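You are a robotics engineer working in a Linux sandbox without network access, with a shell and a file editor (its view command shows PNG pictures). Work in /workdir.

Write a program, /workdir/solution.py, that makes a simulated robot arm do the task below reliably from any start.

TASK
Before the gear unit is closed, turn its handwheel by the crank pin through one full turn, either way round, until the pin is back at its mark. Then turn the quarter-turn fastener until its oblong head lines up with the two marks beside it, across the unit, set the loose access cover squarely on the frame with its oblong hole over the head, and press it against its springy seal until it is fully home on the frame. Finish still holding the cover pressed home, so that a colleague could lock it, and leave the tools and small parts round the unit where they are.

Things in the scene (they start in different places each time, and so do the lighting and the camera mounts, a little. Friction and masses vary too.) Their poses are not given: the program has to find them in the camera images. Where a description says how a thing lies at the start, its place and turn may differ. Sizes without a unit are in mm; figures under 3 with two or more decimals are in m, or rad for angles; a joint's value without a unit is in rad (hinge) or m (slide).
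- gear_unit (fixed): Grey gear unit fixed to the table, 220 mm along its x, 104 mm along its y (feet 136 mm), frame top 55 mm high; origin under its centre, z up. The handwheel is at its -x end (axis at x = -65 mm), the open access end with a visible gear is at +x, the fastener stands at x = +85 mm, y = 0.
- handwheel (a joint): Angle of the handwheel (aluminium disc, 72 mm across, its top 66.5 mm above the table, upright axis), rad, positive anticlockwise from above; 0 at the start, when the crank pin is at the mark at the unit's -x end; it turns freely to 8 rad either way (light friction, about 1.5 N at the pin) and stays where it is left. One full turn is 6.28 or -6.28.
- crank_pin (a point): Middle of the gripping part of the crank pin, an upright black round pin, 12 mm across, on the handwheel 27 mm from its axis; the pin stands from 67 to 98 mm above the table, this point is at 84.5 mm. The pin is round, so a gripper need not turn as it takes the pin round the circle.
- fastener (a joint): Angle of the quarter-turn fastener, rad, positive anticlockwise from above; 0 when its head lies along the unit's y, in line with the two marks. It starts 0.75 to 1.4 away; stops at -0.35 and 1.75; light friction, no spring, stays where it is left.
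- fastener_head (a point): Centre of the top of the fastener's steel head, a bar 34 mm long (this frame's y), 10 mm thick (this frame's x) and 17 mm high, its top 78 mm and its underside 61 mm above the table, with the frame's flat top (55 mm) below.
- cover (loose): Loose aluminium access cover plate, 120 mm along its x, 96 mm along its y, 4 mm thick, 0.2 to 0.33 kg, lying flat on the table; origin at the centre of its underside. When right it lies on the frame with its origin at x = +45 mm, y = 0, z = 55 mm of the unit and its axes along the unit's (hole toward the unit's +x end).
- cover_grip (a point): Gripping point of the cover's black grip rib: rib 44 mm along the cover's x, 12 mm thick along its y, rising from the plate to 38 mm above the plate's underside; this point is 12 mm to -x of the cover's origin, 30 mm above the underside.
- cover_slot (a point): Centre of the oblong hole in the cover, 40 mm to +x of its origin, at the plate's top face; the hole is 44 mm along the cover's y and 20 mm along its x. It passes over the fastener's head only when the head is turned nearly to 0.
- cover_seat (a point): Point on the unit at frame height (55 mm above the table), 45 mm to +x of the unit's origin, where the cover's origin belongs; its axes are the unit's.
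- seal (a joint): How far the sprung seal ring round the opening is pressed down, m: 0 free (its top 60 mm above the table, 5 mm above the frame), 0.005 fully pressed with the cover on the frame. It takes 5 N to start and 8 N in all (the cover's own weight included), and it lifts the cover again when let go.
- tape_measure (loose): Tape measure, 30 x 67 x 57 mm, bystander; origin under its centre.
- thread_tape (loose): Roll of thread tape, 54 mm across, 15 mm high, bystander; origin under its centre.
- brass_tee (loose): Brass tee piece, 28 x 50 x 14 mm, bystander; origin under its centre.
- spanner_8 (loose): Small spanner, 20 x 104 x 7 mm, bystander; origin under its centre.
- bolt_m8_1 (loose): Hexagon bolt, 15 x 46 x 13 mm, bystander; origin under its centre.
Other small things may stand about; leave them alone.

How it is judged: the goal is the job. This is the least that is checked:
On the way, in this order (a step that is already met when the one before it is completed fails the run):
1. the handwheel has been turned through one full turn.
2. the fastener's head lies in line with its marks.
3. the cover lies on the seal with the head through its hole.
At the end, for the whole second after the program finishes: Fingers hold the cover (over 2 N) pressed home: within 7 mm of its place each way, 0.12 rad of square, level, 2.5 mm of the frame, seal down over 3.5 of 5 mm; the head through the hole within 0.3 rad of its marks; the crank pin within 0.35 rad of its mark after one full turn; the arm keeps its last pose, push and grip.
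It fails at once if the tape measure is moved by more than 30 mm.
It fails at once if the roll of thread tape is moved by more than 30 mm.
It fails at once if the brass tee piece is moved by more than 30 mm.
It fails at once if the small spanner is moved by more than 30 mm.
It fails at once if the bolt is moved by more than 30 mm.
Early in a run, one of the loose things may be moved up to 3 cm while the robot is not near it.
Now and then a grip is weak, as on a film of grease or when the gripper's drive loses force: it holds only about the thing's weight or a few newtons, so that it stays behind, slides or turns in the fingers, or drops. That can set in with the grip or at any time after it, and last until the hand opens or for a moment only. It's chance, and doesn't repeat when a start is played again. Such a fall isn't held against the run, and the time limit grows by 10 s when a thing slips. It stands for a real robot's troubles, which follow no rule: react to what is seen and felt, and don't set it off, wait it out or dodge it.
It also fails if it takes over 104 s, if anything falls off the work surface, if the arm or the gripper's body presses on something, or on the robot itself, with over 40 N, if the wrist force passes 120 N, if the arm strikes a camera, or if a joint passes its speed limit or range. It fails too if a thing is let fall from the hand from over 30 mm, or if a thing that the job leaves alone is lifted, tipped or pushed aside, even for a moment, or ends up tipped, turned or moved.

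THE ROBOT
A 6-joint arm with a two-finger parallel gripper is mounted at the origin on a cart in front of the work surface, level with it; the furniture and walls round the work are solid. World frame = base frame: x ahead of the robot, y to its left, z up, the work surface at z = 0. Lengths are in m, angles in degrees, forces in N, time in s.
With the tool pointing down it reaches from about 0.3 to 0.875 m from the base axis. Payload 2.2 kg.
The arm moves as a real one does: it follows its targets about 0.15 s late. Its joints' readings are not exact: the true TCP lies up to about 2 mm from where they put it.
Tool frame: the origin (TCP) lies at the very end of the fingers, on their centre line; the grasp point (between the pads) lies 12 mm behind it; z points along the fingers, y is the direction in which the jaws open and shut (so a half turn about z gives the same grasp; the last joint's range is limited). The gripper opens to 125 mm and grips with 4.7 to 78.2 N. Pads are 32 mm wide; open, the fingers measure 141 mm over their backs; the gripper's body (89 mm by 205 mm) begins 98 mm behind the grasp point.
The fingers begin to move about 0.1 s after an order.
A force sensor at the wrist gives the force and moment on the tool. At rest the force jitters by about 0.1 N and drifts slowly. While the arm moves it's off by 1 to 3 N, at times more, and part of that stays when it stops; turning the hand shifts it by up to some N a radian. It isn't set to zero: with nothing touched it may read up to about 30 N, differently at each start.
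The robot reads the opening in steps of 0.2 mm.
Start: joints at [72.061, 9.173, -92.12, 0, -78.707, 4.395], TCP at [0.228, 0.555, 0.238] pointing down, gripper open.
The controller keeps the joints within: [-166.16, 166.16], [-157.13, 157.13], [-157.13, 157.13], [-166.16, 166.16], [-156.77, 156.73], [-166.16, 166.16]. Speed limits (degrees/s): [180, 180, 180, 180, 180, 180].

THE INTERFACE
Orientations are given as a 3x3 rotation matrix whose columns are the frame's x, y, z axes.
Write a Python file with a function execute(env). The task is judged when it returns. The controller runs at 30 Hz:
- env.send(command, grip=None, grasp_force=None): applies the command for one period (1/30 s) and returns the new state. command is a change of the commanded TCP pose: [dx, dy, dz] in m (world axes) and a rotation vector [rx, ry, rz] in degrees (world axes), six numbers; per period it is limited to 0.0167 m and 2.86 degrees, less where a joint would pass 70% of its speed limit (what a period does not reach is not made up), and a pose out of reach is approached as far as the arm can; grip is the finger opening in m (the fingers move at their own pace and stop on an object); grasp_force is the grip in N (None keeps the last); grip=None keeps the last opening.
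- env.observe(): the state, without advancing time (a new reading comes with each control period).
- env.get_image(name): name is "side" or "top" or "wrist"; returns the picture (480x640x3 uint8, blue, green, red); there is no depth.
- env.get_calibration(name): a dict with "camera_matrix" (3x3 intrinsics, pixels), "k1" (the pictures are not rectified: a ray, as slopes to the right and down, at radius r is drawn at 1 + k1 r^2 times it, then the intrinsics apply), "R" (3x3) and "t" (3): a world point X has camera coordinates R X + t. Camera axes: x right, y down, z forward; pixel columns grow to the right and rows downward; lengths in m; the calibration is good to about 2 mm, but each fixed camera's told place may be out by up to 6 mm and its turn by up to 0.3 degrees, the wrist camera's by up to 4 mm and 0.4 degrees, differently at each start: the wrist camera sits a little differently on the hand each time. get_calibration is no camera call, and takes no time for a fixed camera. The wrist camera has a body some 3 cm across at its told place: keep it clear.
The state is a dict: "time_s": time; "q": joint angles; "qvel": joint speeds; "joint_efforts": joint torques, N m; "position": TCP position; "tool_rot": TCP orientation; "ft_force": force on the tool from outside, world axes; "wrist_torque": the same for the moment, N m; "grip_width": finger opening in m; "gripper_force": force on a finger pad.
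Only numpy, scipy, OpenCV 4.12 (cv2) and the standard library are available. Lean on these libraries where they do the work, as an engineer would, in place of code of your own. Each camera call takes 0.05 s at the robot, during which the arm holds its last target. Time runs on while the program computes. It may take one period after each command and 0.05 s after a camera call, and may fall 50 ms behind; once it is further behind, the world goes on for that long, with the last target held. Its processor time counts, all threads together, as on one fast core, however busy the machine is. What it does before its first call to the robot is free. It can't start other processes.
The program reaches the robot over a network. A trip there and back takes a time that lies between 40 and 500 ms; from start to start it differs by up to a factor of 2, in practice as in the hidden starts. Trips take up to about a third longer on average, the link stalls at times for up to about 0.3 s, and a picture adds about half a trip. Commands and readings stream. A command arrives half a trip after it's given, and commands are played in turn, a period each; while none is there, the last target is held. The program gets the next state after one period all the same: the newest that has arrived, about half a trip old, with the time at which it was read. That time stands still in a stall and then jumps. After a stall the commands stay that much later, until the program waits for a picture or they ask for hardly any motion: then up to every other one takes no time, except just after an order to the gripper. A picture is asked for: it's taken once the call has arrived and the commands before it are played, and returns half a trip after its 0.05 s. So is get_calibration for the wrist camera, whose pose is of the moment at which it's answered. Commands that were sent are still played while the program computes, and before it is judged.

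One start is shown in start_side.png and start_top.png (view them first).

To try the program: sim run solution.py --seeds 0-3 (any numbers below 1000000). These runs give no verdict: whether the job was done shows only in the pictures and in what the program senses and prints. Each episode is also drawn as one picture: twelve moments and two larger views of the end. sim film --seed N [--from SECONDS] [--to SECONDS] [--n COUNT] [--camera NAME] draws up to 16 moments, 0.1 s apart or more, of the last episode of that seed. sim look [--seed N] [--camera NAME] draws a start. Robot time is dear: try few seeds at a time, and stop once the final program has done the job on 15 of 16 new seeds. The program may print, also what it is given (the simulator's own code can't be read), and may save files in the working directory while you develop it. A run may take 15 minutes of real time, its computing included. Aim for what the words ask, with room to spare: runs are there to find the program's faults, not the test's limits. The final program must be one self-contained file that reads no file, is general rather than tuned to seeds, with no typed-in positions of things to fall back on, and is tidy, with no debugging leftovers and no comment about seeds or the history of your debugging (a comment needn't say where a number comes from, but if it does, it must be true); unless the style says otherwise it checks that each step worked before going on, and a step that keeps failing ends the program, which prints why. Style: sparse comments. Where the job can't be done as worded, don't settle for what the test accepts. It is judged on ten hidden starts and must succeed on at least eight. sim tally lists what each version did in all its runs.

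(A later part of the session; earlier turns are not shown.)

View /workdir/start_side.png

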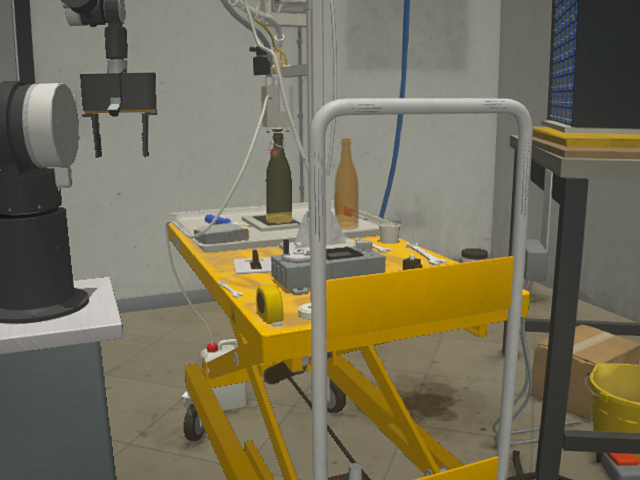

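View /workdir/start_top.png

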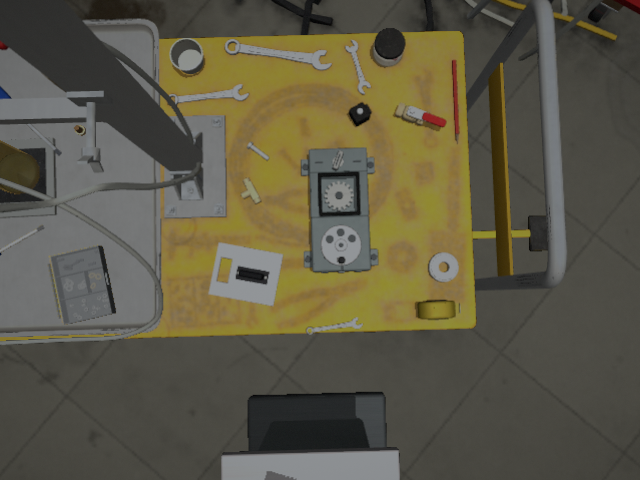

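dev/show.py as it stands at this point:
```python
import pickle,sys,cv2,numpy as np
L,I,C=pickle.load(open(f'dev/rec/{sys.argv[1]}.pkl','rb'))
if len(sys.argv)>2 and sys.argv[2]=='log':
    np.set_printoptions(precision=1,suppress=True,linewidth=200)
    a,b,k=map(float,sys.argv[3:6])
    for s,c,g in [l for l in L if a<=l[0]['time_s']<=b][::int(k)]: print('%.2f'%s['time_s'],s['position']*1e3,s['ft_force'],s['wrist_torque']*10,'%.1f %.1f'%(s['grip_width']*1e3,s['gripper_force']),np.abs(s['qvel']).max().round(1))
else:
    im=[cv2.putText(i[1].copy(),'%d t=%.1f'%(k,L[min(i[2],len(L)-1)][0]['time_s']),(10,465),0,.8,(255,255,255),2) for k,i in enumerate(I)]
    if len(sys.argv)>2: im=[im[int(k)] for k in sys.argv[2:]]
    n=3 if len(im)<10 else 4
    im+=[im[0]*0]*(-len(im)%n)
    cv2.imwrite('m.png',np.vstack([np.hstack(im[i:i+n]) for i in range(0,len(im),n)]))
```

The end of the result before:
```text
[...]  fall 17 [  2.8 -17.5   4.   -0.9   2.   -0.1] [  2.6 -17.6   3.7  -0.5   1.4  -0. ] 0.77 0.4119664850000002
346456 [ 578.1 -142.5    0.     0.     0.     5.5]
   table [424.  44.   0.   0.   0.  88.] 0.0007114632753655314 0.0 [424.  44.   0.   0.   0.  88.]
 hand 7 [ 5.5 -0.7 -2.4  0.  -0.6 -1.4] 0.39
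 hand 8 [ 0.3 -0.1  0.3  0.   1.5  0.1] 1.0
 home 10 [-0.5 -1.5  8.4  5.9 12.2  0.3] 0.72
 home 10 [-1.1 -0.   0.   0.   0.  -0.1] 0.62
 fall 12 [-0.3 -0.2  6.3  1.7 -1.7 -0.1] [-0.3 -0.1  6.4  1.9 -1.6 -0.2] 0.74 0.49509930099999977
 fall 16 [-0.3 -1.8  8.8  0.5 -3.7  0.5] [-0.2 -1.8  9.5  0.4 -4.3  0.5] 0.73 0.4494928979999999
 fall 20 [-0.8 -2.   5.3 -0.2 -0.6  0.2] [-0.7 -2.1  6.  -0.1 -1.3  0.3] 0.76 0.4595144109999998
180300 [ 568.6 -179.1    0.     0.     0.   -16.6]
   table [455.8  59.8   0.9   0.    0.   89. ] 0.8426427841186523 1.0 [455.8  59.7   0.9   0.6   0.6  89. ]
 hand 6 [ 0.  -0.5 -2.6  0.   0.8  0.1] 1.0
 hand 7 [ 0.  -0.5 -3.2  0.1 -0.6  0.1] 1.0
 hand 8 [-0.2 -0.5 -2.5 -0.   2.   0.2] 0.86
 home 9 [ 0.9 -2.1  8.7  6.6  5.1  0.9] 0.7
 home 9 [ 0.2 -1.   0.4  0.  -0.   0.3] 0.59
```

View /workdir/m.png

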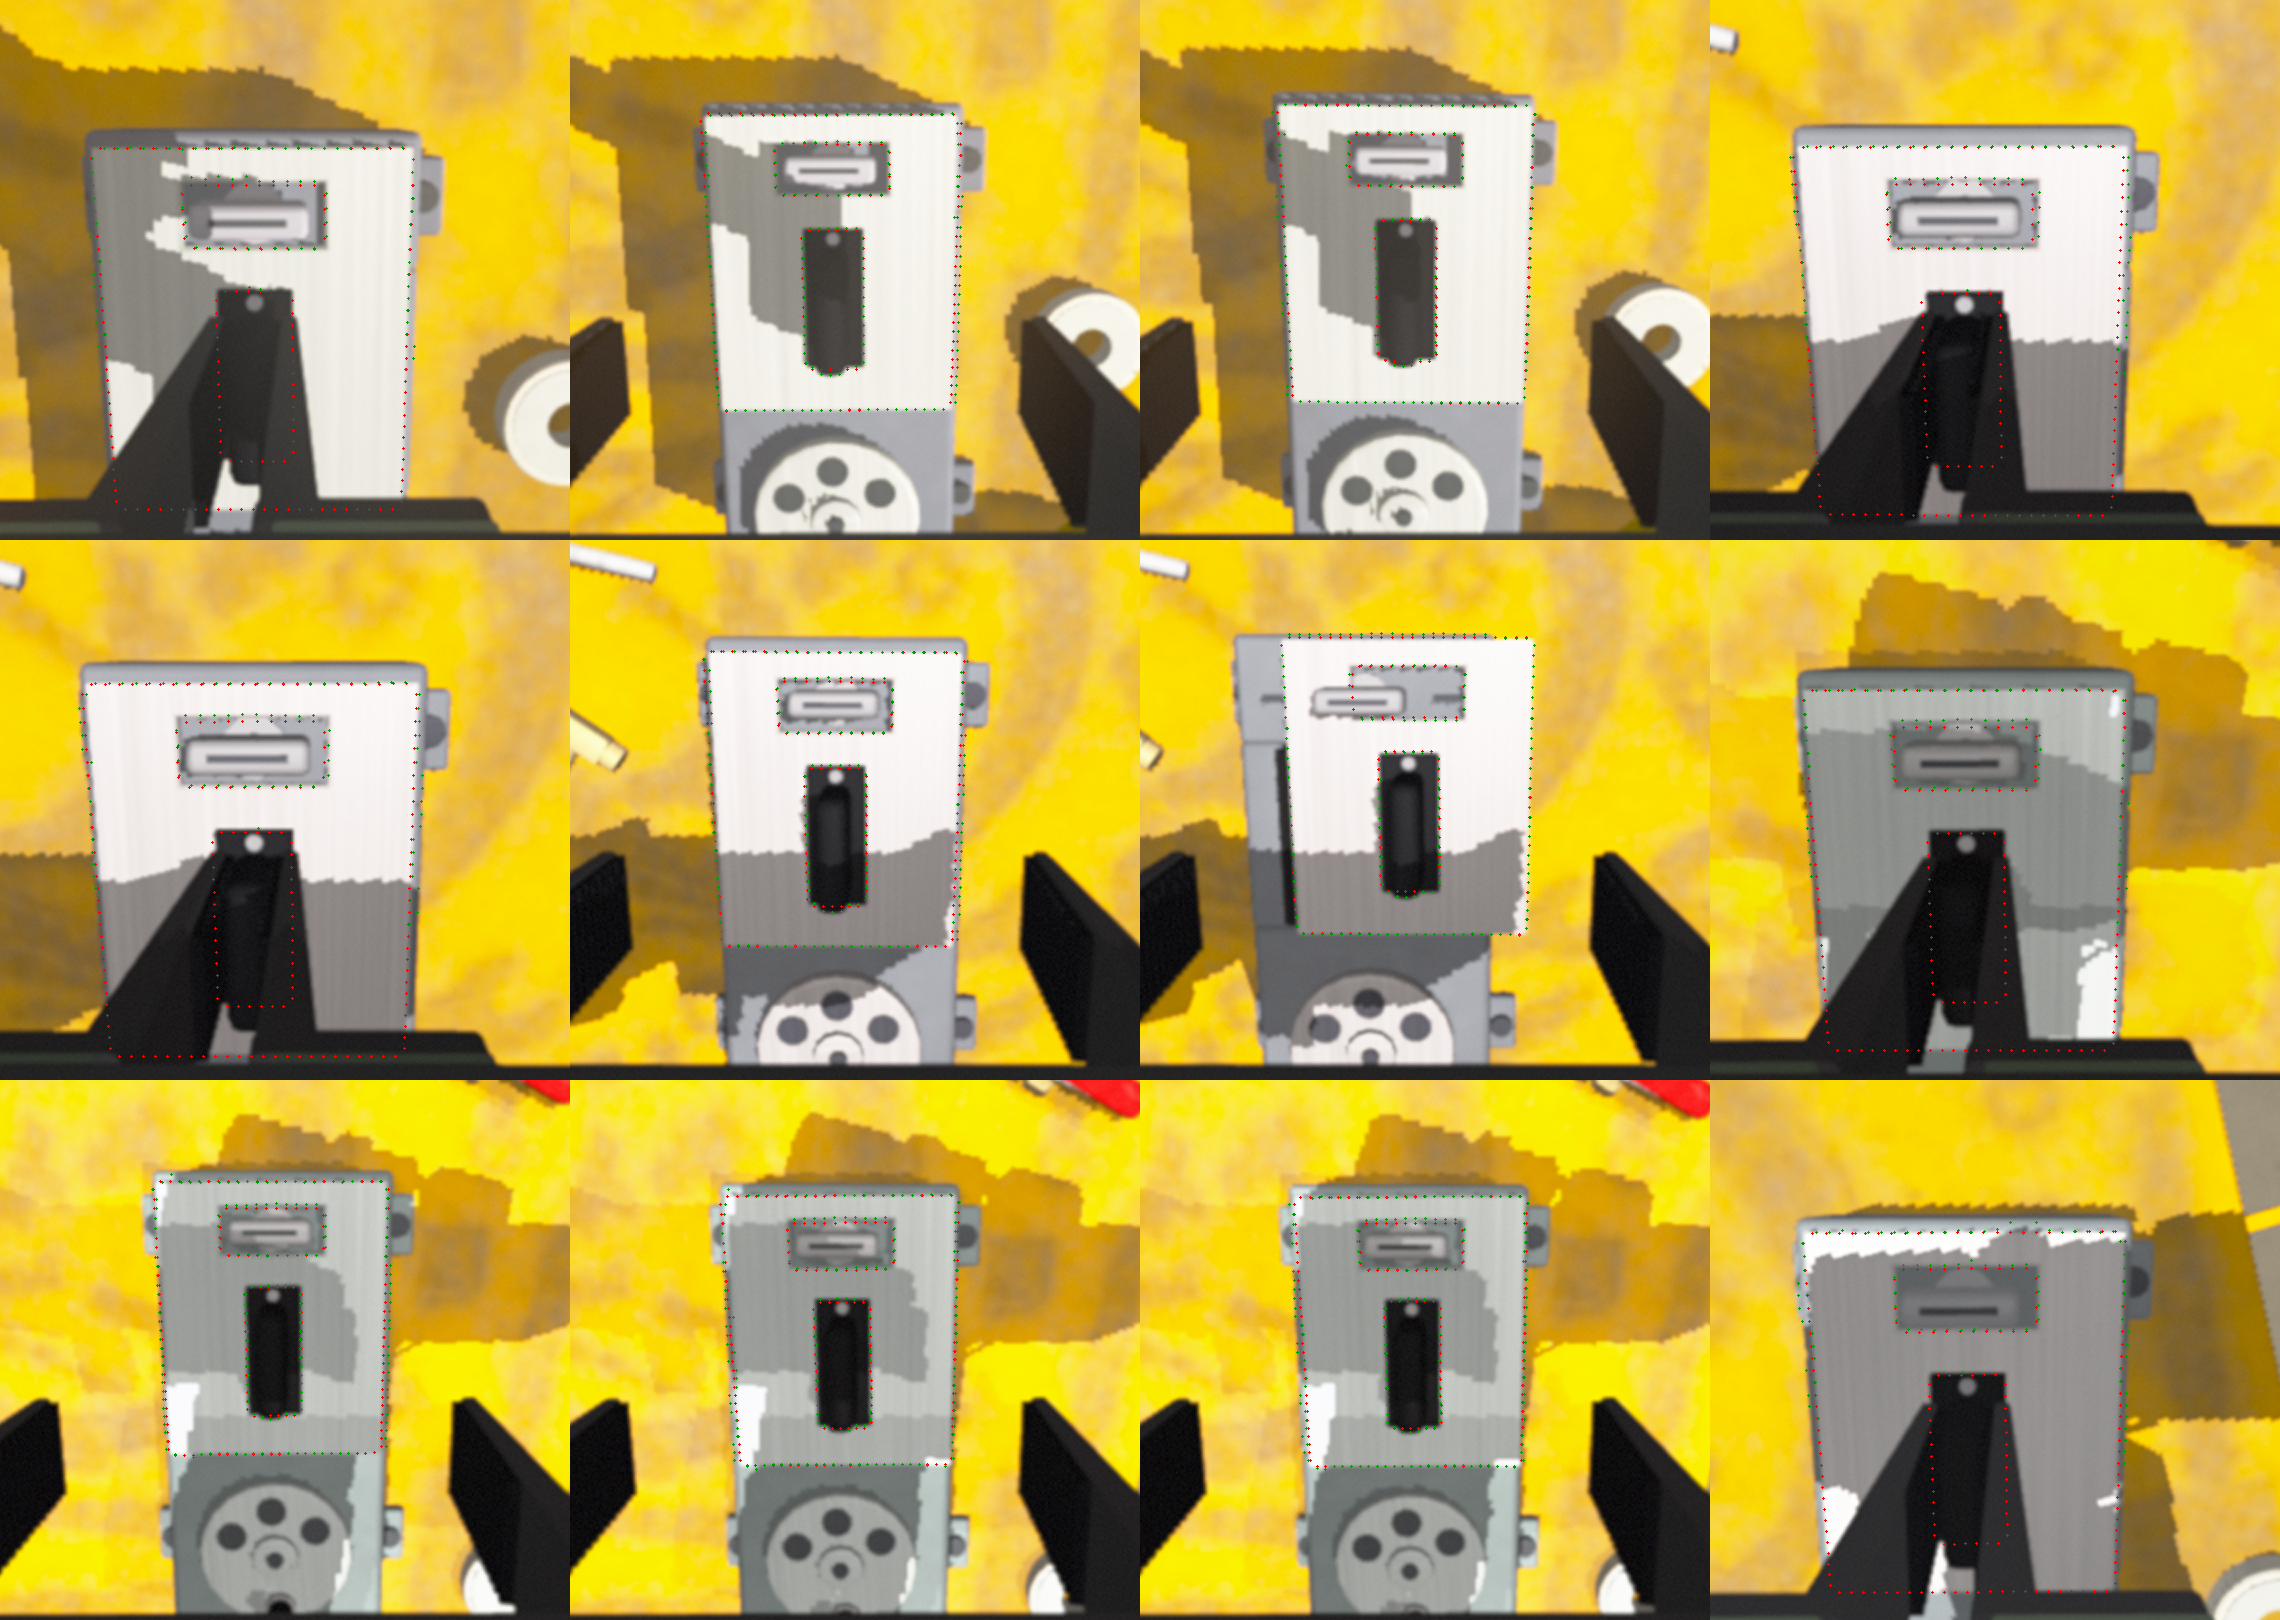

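```bash
cd /workdir; python3 dev/show.py 511602 log 48 53.5 4; python3 dev/show.py 511602 log 35 42 6; python3 dev/show.py 411477 log 51 54 4;python3 dev/show.py 411477 log 59.8 62 3
```

```text
48.00 [588.1 -34.6  87. ] [-4.6  2.5 -0.9] [-0.8 -1.1  0.8] 28.6 0.0 0.2
48.14 [588.2 -34.7  87. ] [-4.6  2.2 -0.9] [ 0.6 -1.8  0.9] 11.6 49.9 0.5
48.27 [588.2 -34.7  87. ] [-4.5  2.5 -0. ] [ 0.8 -2.1  1. ] 11.6 49.9 0.2
48.41 [588.3 -34.6  87. ] [-4.6  2.2  0.6] [ 0.5 -1.8  0.9] 11.6 49.9 0.2
48.54 [588.3 -34.6  87. ] [-4.6  2.3  0.8] [ 0.1 -1.8  0.9] 11.6 49.9 0.1
48.67 [588.  -34.6  87.1] [-2.4  2.3 -2.7] [ 0.3 -5.9  0.4] 11.6 49.9 2.8
48.81 [584.5 -34.9  93.8] [-5.7  1.8 -4.1] [-0.9 -0.8  0.8] 11.6 49.9 9.3
48.94 [588.1 -34.9 104.5] [-3.9  2.9 -2.9] [-1.1 -2.1  0.7] 11.6 49.9 2.8
49.08 [587.4 -34.8 106. ] [-5.1  2.6 -3.6] [-0.8 -1.2  0.7] 11.6 49.9 1.1
49.40 [587.6 -34.8 106.3] [-4.8  2.4 -3.6] [-0.8 -1.5  0.7] 11.6 49.9 0.2
49.53 [587.7 -34.8 106.4] [-4.8  2.4 -3.7] [-0.9 -1.4  0.7] 11.6 49.9 0.4
49.67 [587.7 -34.7 106.4] [-4.7  2.4 -3.6] [-0.8 -1.4  0.8] 11.6 49.9 0.2
49.80 [587.9 -34.7 106.6] [-4.8  2.4 -3.7] [-0.9 -1.4  0.7] 11.6 49.9 0.1
49.93 [587.7 -34.7 106.6] [-4.7  2.5 -3.7] [-0.8 -1.4  0.8] 11.6 49.9 0.1
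50.07 [587.7 -34.7 106.6] [-4.6  2.3 -3.7] [-0.7 -1.6  0.8] 11.6 49.9 0.1
50.20 [587.7 -34.7 106.6] [-4.8  2.4 -3.7] [-1.1 -1.5  0.8] 12.0 10.0 0.5
50.33 [587.8 -34.7 106.8] [-4.9  3.  -3.1] [-0.1 -1.2  0.7] 11.8 10.0 1.2
50.47 [590.  -34.7 106. ] [-4.6  3.1 -0.4] [-0.9 -1.6  0.8] 1.2 0.0 4.2
50.60 [589.1 -34.6  99.4] [-4.8  2.5 -0.5] [-0.9 -1.1  0.8] 0.4 0.0 4.4
50.73 [589.1 -34.6  94.4] [-4.4  2.9  4.5] [-0.3 -1.6  0.6] 0.4 2.4 3.2
50.87 [589.1 -34.6  94.1] [-8.1  4.1 17.4] [2.8 8.6 0.4] 0.4 9.1 0.1
51.00 [589.1 -34.6  94.1] [-8.9  4.4 18.7] [ 2.5 10.7  0.4] 0.4 9.8 0.2
51.23 [589.1 -34.6  94.1] [-9.3  4.3 18.9] [ 2.4 11.1  0.4] 0.4 9.9 0.2
51.37 [589.1 -34.6  94.1] [-9.3  4.7 18.1] [ 2.  10.7  0.2] 0.8 9.5 0.5
51.50 [592.1 -33.1  93.8] [-4.3  6.7 13.5] [ 9.1 -2.4  0.1] 27.8 7.4 2.1
51.63 [592.4 -32.5  93.8] [-3.5  9.7 14.3] [13.  -2.9  0.1] 37.2 7.5 1.3
51.77 [592.4 -32.5  93.8] [-3.4 10.3 14.6] [16.5 -2.7  0. ] 37.8 7.7 0.5
51.90 [591.1 -33.5  94.7] [-0.1  3.9  2.6] [ 2.3 -9.3  1. ] 38.0 1.9 10.7
52.03 [584.4 -34.1 104.3] [-5.9  3.3 -1.8] [-0.2 -0.2  0.8] 38.0 0.0 10.4
52.17 [588.9 -34.5 120.3] [-3.9  2.6  0.5] [-0.9 -1.6  0.8] 38.0 0.0 6.0
52.29 [588.2 -34.7 123.8] [-4.7  2.2 -0.8] [-1.1 -1.1  0.7] 47.3 0.0 1.5
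52.43 [586.8 -33.9 124.1] [-4.6  2.  -0.6] [-1.3 -1.5  0.7] 83.7 0.0 3.9
52.57 [581.9 -31.9 120.6] [-4.1  2.1 -0.8] [-1.  -1.3  0.7] 115.2 0.0 7.9
52.70 [576.8 -31.6 117.2] [-5.1  1.7 -0.6] [-1.3 -1.   0.8] 119.8 0.0 5.4
52.83 [574.6 -31.6 115.6] [-4.9  2.7 -0.8] [-1.3 -1.   0.7] 120.0 0.0 1.8
52.97 [574.4 -31.6 115.3] [-4.5  2.4 -0.7] [-1.3 -1.2  0.6] 120.0 0.0 0.4
53.29 [574.2 -31.6 115. ] [-4.5  2.3 -1.2] [-1.4 -1.1  0.6] 120.0 0.0 0.2
53.42 [574.2 -31.6 115. ] [-4.6  2.6 -1.2] [-1.5 -1.2  0.7] 120.0 0.0 0.1
35.01 [583.7 -32.6  93.8] [-5.   2.9 -3.3] [-1.5 -1.2  0.7] 11.8 50.0 2.2
35.21 [583.5 -32.6  88.5] [-4.9  2.6 -3.6] [-1.3 -1.1  0.7] 11.8 50.0 2.9
35.40 [583.5 -32.6  83.1] [-4.4  2.4 -3.8] [-1.3 -1.2  0.8] 11.8 50.0 3.0
35.61 [583.5 -32.6  77.3] [-4.8  2.5 -3.8] [-1.3 -1.2  0.6] 11.8 50.0 2.3
35.80 [583.4 -32.5  74.4] [-4.8  2.7 -3.7] [-1.3 -1.2  0.6] 11.8 50.0 0.8
36.10 [583.7 -32.5  74.2] [-4.9  2.5 -3.7] [-1.4 -1.2  0.8] 11.8 50.0 0.1
36.30 [583.7 -32.5  74.2] [-4.8  2.6 -3.4] [-1.3 -1.1  0.6] 11.8 30.0 0.2
36.49 [583.6 -32.5  73. ] [-5.   2.5 -3.7] [-1.4 -1.1  0.7] 11.8 30.0 1.2
36.69 [583.5 -32.5  71.2] [-6.9  3.3  1.9] [-0.4  3.8  0.7] 11.8 30.0 1.2
36.90 [583.7 -32.5  67.8] [-6.2  2.9  2.7] [-0.6  3.3  0.6] 11.8 30.0 2.9
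37.10 [584.8 -32.8  65.6] [-4.9  2.1  3.4] [-3.1 -0.7  0.7] 11.8 30.0 0.8
37.30 [584.6 -32.8  65.1] [-4.3  2.1  3.3] [-2.7 -2.3  0.6] 11.8 30.0 0.1
37.69 [584.3 -32.7  64.6] [-3.9  2.1  3.5] [-3.5 -3.2  0.7] 11.8 30.0 0.2
37.89 [583.8 -32.6  64. ] [-3.9  1.9  3.6] [-2.9 -2.9  0.8] 11.8 30.0 0.7
38.09 [583.6 -32.5  62.8] [-4.5  2.9  8.2] [-1.4 -2.3  0.7] 11.8 33.1 0.3
38.29 [583.5 -32.5  62.8] [-4.9  2.9  9.4] [-1.6 -1.   0.7] 11.8 33.4 0.1
38.68 [583.5 -32.5  62.8] [-4.9  2.9  9.1] [-1.6 -0.9  0.7] 11.8 33.4 0.1
38.88 [583.6 -32.5  62.8] [-5.8  3.1 12.8] [-0.9  1.8  0.5] 11.8 34.7 0.3
39.08 [583.6 -32.5  62.7] [-7.1  3.3 16.5] [-0.2  5.   0.4] 11.8 36.8 0.1
39.48 [583.6 -32.5  62.7] [-7.3  3.5 16.9] [-0.3  5.2  0.4] 11.8 36.9 0.1
39.67 [583.6 -32.5  62.7] [-7.1  3.4 16.7] [0.  5.2 0.4] 11.8 36.9 0.1
39.88 [583.6 -32.5  62.7] [-6.7  3.3 14.6] [-0.5  4.3  0.4] 11.8 36.8 0.5
40.08 [583.6 -32.5  63.7] [-2.1  2.1  3.1] [-2.6 -7.2  0.7] 11.8 33.2 1.5
40.27 [582.9 -32.4  66.1] [-1.2  2.3  1.7] [-1.5 -5.8  0.8] 12.2 1.1 5.3
40.48 [580.7 -32.1  65.8] [-4.7  3.  -0.6] [-1.3 -1.4  0.7] 37.0 0.0 0.7
40.67 [582.  -32.1  68.2] [-4.6  2.4 -1.8] [-1.3 -1.5  0.7] 38.0 0.0 4.4
40.88 [583.6 -32.4  88.6] [-4.9  1.9 -0.8] [-1.4 -1.   0.7] 38.0 0.0 10.8
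41.08 [584.6 -32.5 102.9] [-4.4  3.2 -0.4] [-1.4 -1.3  0.6] 38.0 0.0 3.5
41.27 [582.9 -32.5 108.5] [-5.   2.5 -0.7] [-1.3 -1.   0.7] 38.0 0.0 4.4
41.48 [583.9 -32.5 114.8] [-4.8  2.6 -1. ] [-1.5 -1.4  0.6] 42.6 0.0 0.8
41.67 [582.3 -32.6 116.1] [-4.4  3.  -0.8] [-1.4 -1.7  0.7] 92.8 0.0 4.5
41.88 [573.6 -30.9 115.3] [-5.1  1.9 -1.4] [-1.3 -0.8  0.5] 119.4 0.0 5.1
51.01 [526.5  12.9  39.1] [ 4.9 -4.2  1.8] [-0.9 -0.6 -1.1] 38.0 0.0 6.2
51.14 [526.5  12.9  31.5] [ 5.8 -3.2  1.2] [-0.9 -0.7 -1.2] 38.0 0.0 6.4
51.27 [526.6  12.9  24. ] [ 5.3 -4.7  1.7] [-0.9 -0.7 -1.1] 38.0 0.0 6.5
51.41 [526.5  13.   16.6] [ 5.5 -5.   1.4] [-0.8 -0.7 -1.1] 38.0 0.0 5.0
51.54 [526.   12.9  12. ] [ 4.7 -4.7  0.6] [-0.8 -0.6 -1. ] 38.0 0.0 2.0
51.67 [526.7  13.1  11.4] [ 4.6 -4.7  1.1] [-0.8 -0.7 -1.1] 38.0 0.0 0.6
51.81 [526.8  13.1  11.3] [ 4.7 -4.5  1.3] [-1.  -0.6 -1.2] 26.8 0.0 0.1
51.94 [526.8  13.1  11.4] [ 4.4 -4.8  1.8] [-1.1 -0.2 -1.1] 11.8 50.0 0.2
52.08 [526.8  13.1  11.4] [ 4.1 -4.6  2.9] [-0.6  0.2 -1.1] 12.0 17.0 0.1
52.21 [526.8  13.1  11.3] [ 4.3 -4.6  2.5] [-0.9 -0.4 -1. ] 12.0 13.1 0.2
52.34 [526.8  13.2  11.1] [ 4.6 -4.8  2.5] [-1.2 -1.2 -1. ] 12.0 13.1 0.2
52.48 [526.1  13.2  11.6] [ 5.3 -3.9 -0.8] [-0.2 -2.8 -1.2] 12.0 13.1 5.7
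52.61 [524.1  13.1  19.6] [ 4.5 -4.8 -0.1] [-0.8 -0.6 -1.2] 12.0 13.1 9.3
52.74 [526.3  13.3  28.7] [ 4.2 -4.8  0.5] [-1.2 -0.1 -1.1] 12.0 13.1 3.2
52.88 [526.7  13.4  30.5] [ 4.9 -4.5 -0.1] [-0.7 -1.9 -1.1] 11.8 13.1 0.3
53.19 [526.3  13.3  30.7] [ 5.  -4.4 -0.2] [-0.6 -1.4 -1. ] 11.8 13.1 0.1
53.33 [526.3  13.3  30.8] [ 4.8 -4.5 -0.1] [-0.5 -1.2 -1. ] 11.8 13.1 0.1
53.46 [526.3  13.3  30.8] [ 4.8 -4.1  0. ] [-0.  -1.  -1.1] 11.8 13.1 0.1
53.59 [526.4  13.2  30.9] [ 4.7 -4.2 -0.1] [-0.1 -0.8 -1.2] 11.8 13.1 0.1
53.73 [526.4  13.2  31. ] [ 4.7 -4.   0.1] [-0.1 -0.8 -1.1] 11.8 13.1 0.1
53.86 [526.4  13.2  31. ] [ 4.8 -4.1 -0.2] [ 0.1 -0.7 -1.2] 11.8 13.1 0.1
53.99 [526.4  13.2  31. ] [ 4.7 -4.2  0. ] [ 0.2 -0.7 -1.1] 12.0 10.0 0.1
59.80 [528.4  14.4  29.6] [ 5.1 -4.7  1. ] [-0.9 -0.7 -1.2] 38.0 0.0 6.5
59.90 [528.4  14.4  23.9] [ 5.4 -4.2  0.7] [-0.9 -0.6 -1.1] 38.0 0.0 6.5
60.00 [528.4  14.5  18.3] [ 5.1 -4.6  1.1] [-0.8 -0.9 -1.2] 38.0 0.0 5.7
60.10 [528.   14.5  13.7] [ 4.5 -4.7  0.8] [-1.  -0.6 -1.1] 38.0 0.0 3.7
60.20 [528.   14.5  11.5] [ 4.1 -4.7  0.6] [-1.  -0.6 -1. ] 38.0 0.0 1.3
60.30 [528.6  14.5  11.3] [ 4.8 -4.8  1.2] [-0.9 -0.9 -1.1] 38.0 0.0 0.5
60.40 [528.7  14.5  11.3] [ 4.7 -4.6  1. ] [-0.9 -0.6 -1.2] 33.5 0.0 0.1
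60.50 [528.7  14.5  11.4] [ 3.5 -5.7 -0.1] [-2.2  0.4 -1.1] 11.8 50.5 1.4
60.60 [528.7  14.6  11.4] [ 4.3 -4.6  1.4] [-0.5 -0.5 -1.2] 11.8 50.0 0.1
60.70 [528.7  14.6  11.4] [ 4.2 -4.6  2.7] [-0.4  0.  -1.2] 11.8 50.0 0.2
60.80 [528.7  14.6  11.4] [ 3.9 -4.6  3.1] [-0.4  0.3 -1.2] 11.8 50.0 0.2
60.90 [528.7  14.6  11.4] [ 3.9 -4.6  3.6] [-0.3  0.5 -1.2] 11.8 50.0 0.1
61.00 [528.7  14.6  11.4] [ 3.9 -4.5  3.6] [-0.4  0.6 -1.2] 11.8 50.0 0.1
61.10 [528.1  14.5  11.7] [ 6.1 -4.8 -1.5] [-0.2 -2.7 -1.2] 12.0 17.8 5.9
61.20 [525.7  14.3  16.8] [ 5.1 -4.9 -1. ] [-1.1 -0.8 -1.1] 11.8 50.0 8.9
61.30 [526.1  14.3  24.3] [ 4.4 -4.3 -1.5] [-0.9 -0.2 -1.1] 11.8 50.0 6.0
61.40 [528.7  14.6  29.6] [ 5.6 -4.3 -0.4] [-0.8 -1.6 -1.1] 11.8 50.0 2.2
61.50 [528.1  14.6  30.4] [ 4.7 -4.5 -1.4] [-1.  -0.6 -1.1] 11.8 50.0 1.1
61.60 [527.6  14.5  30.3] [ 4.4 -4.6 -1.8] [-0.9 -0.4 -1. ] 11.8 50.0 0.4
61.89 [528.3  14.6  30.8] [ 4.7 -4.6 -1.6] [-0.9 -0.7 -1.1] 11.8 50.0 0.1
61.99 [528.2  14.6  30.8] [ 4.9 -4.5 -1.5] [-0.8 -0.9 -1.2] 11.8 50.0 0.5
```

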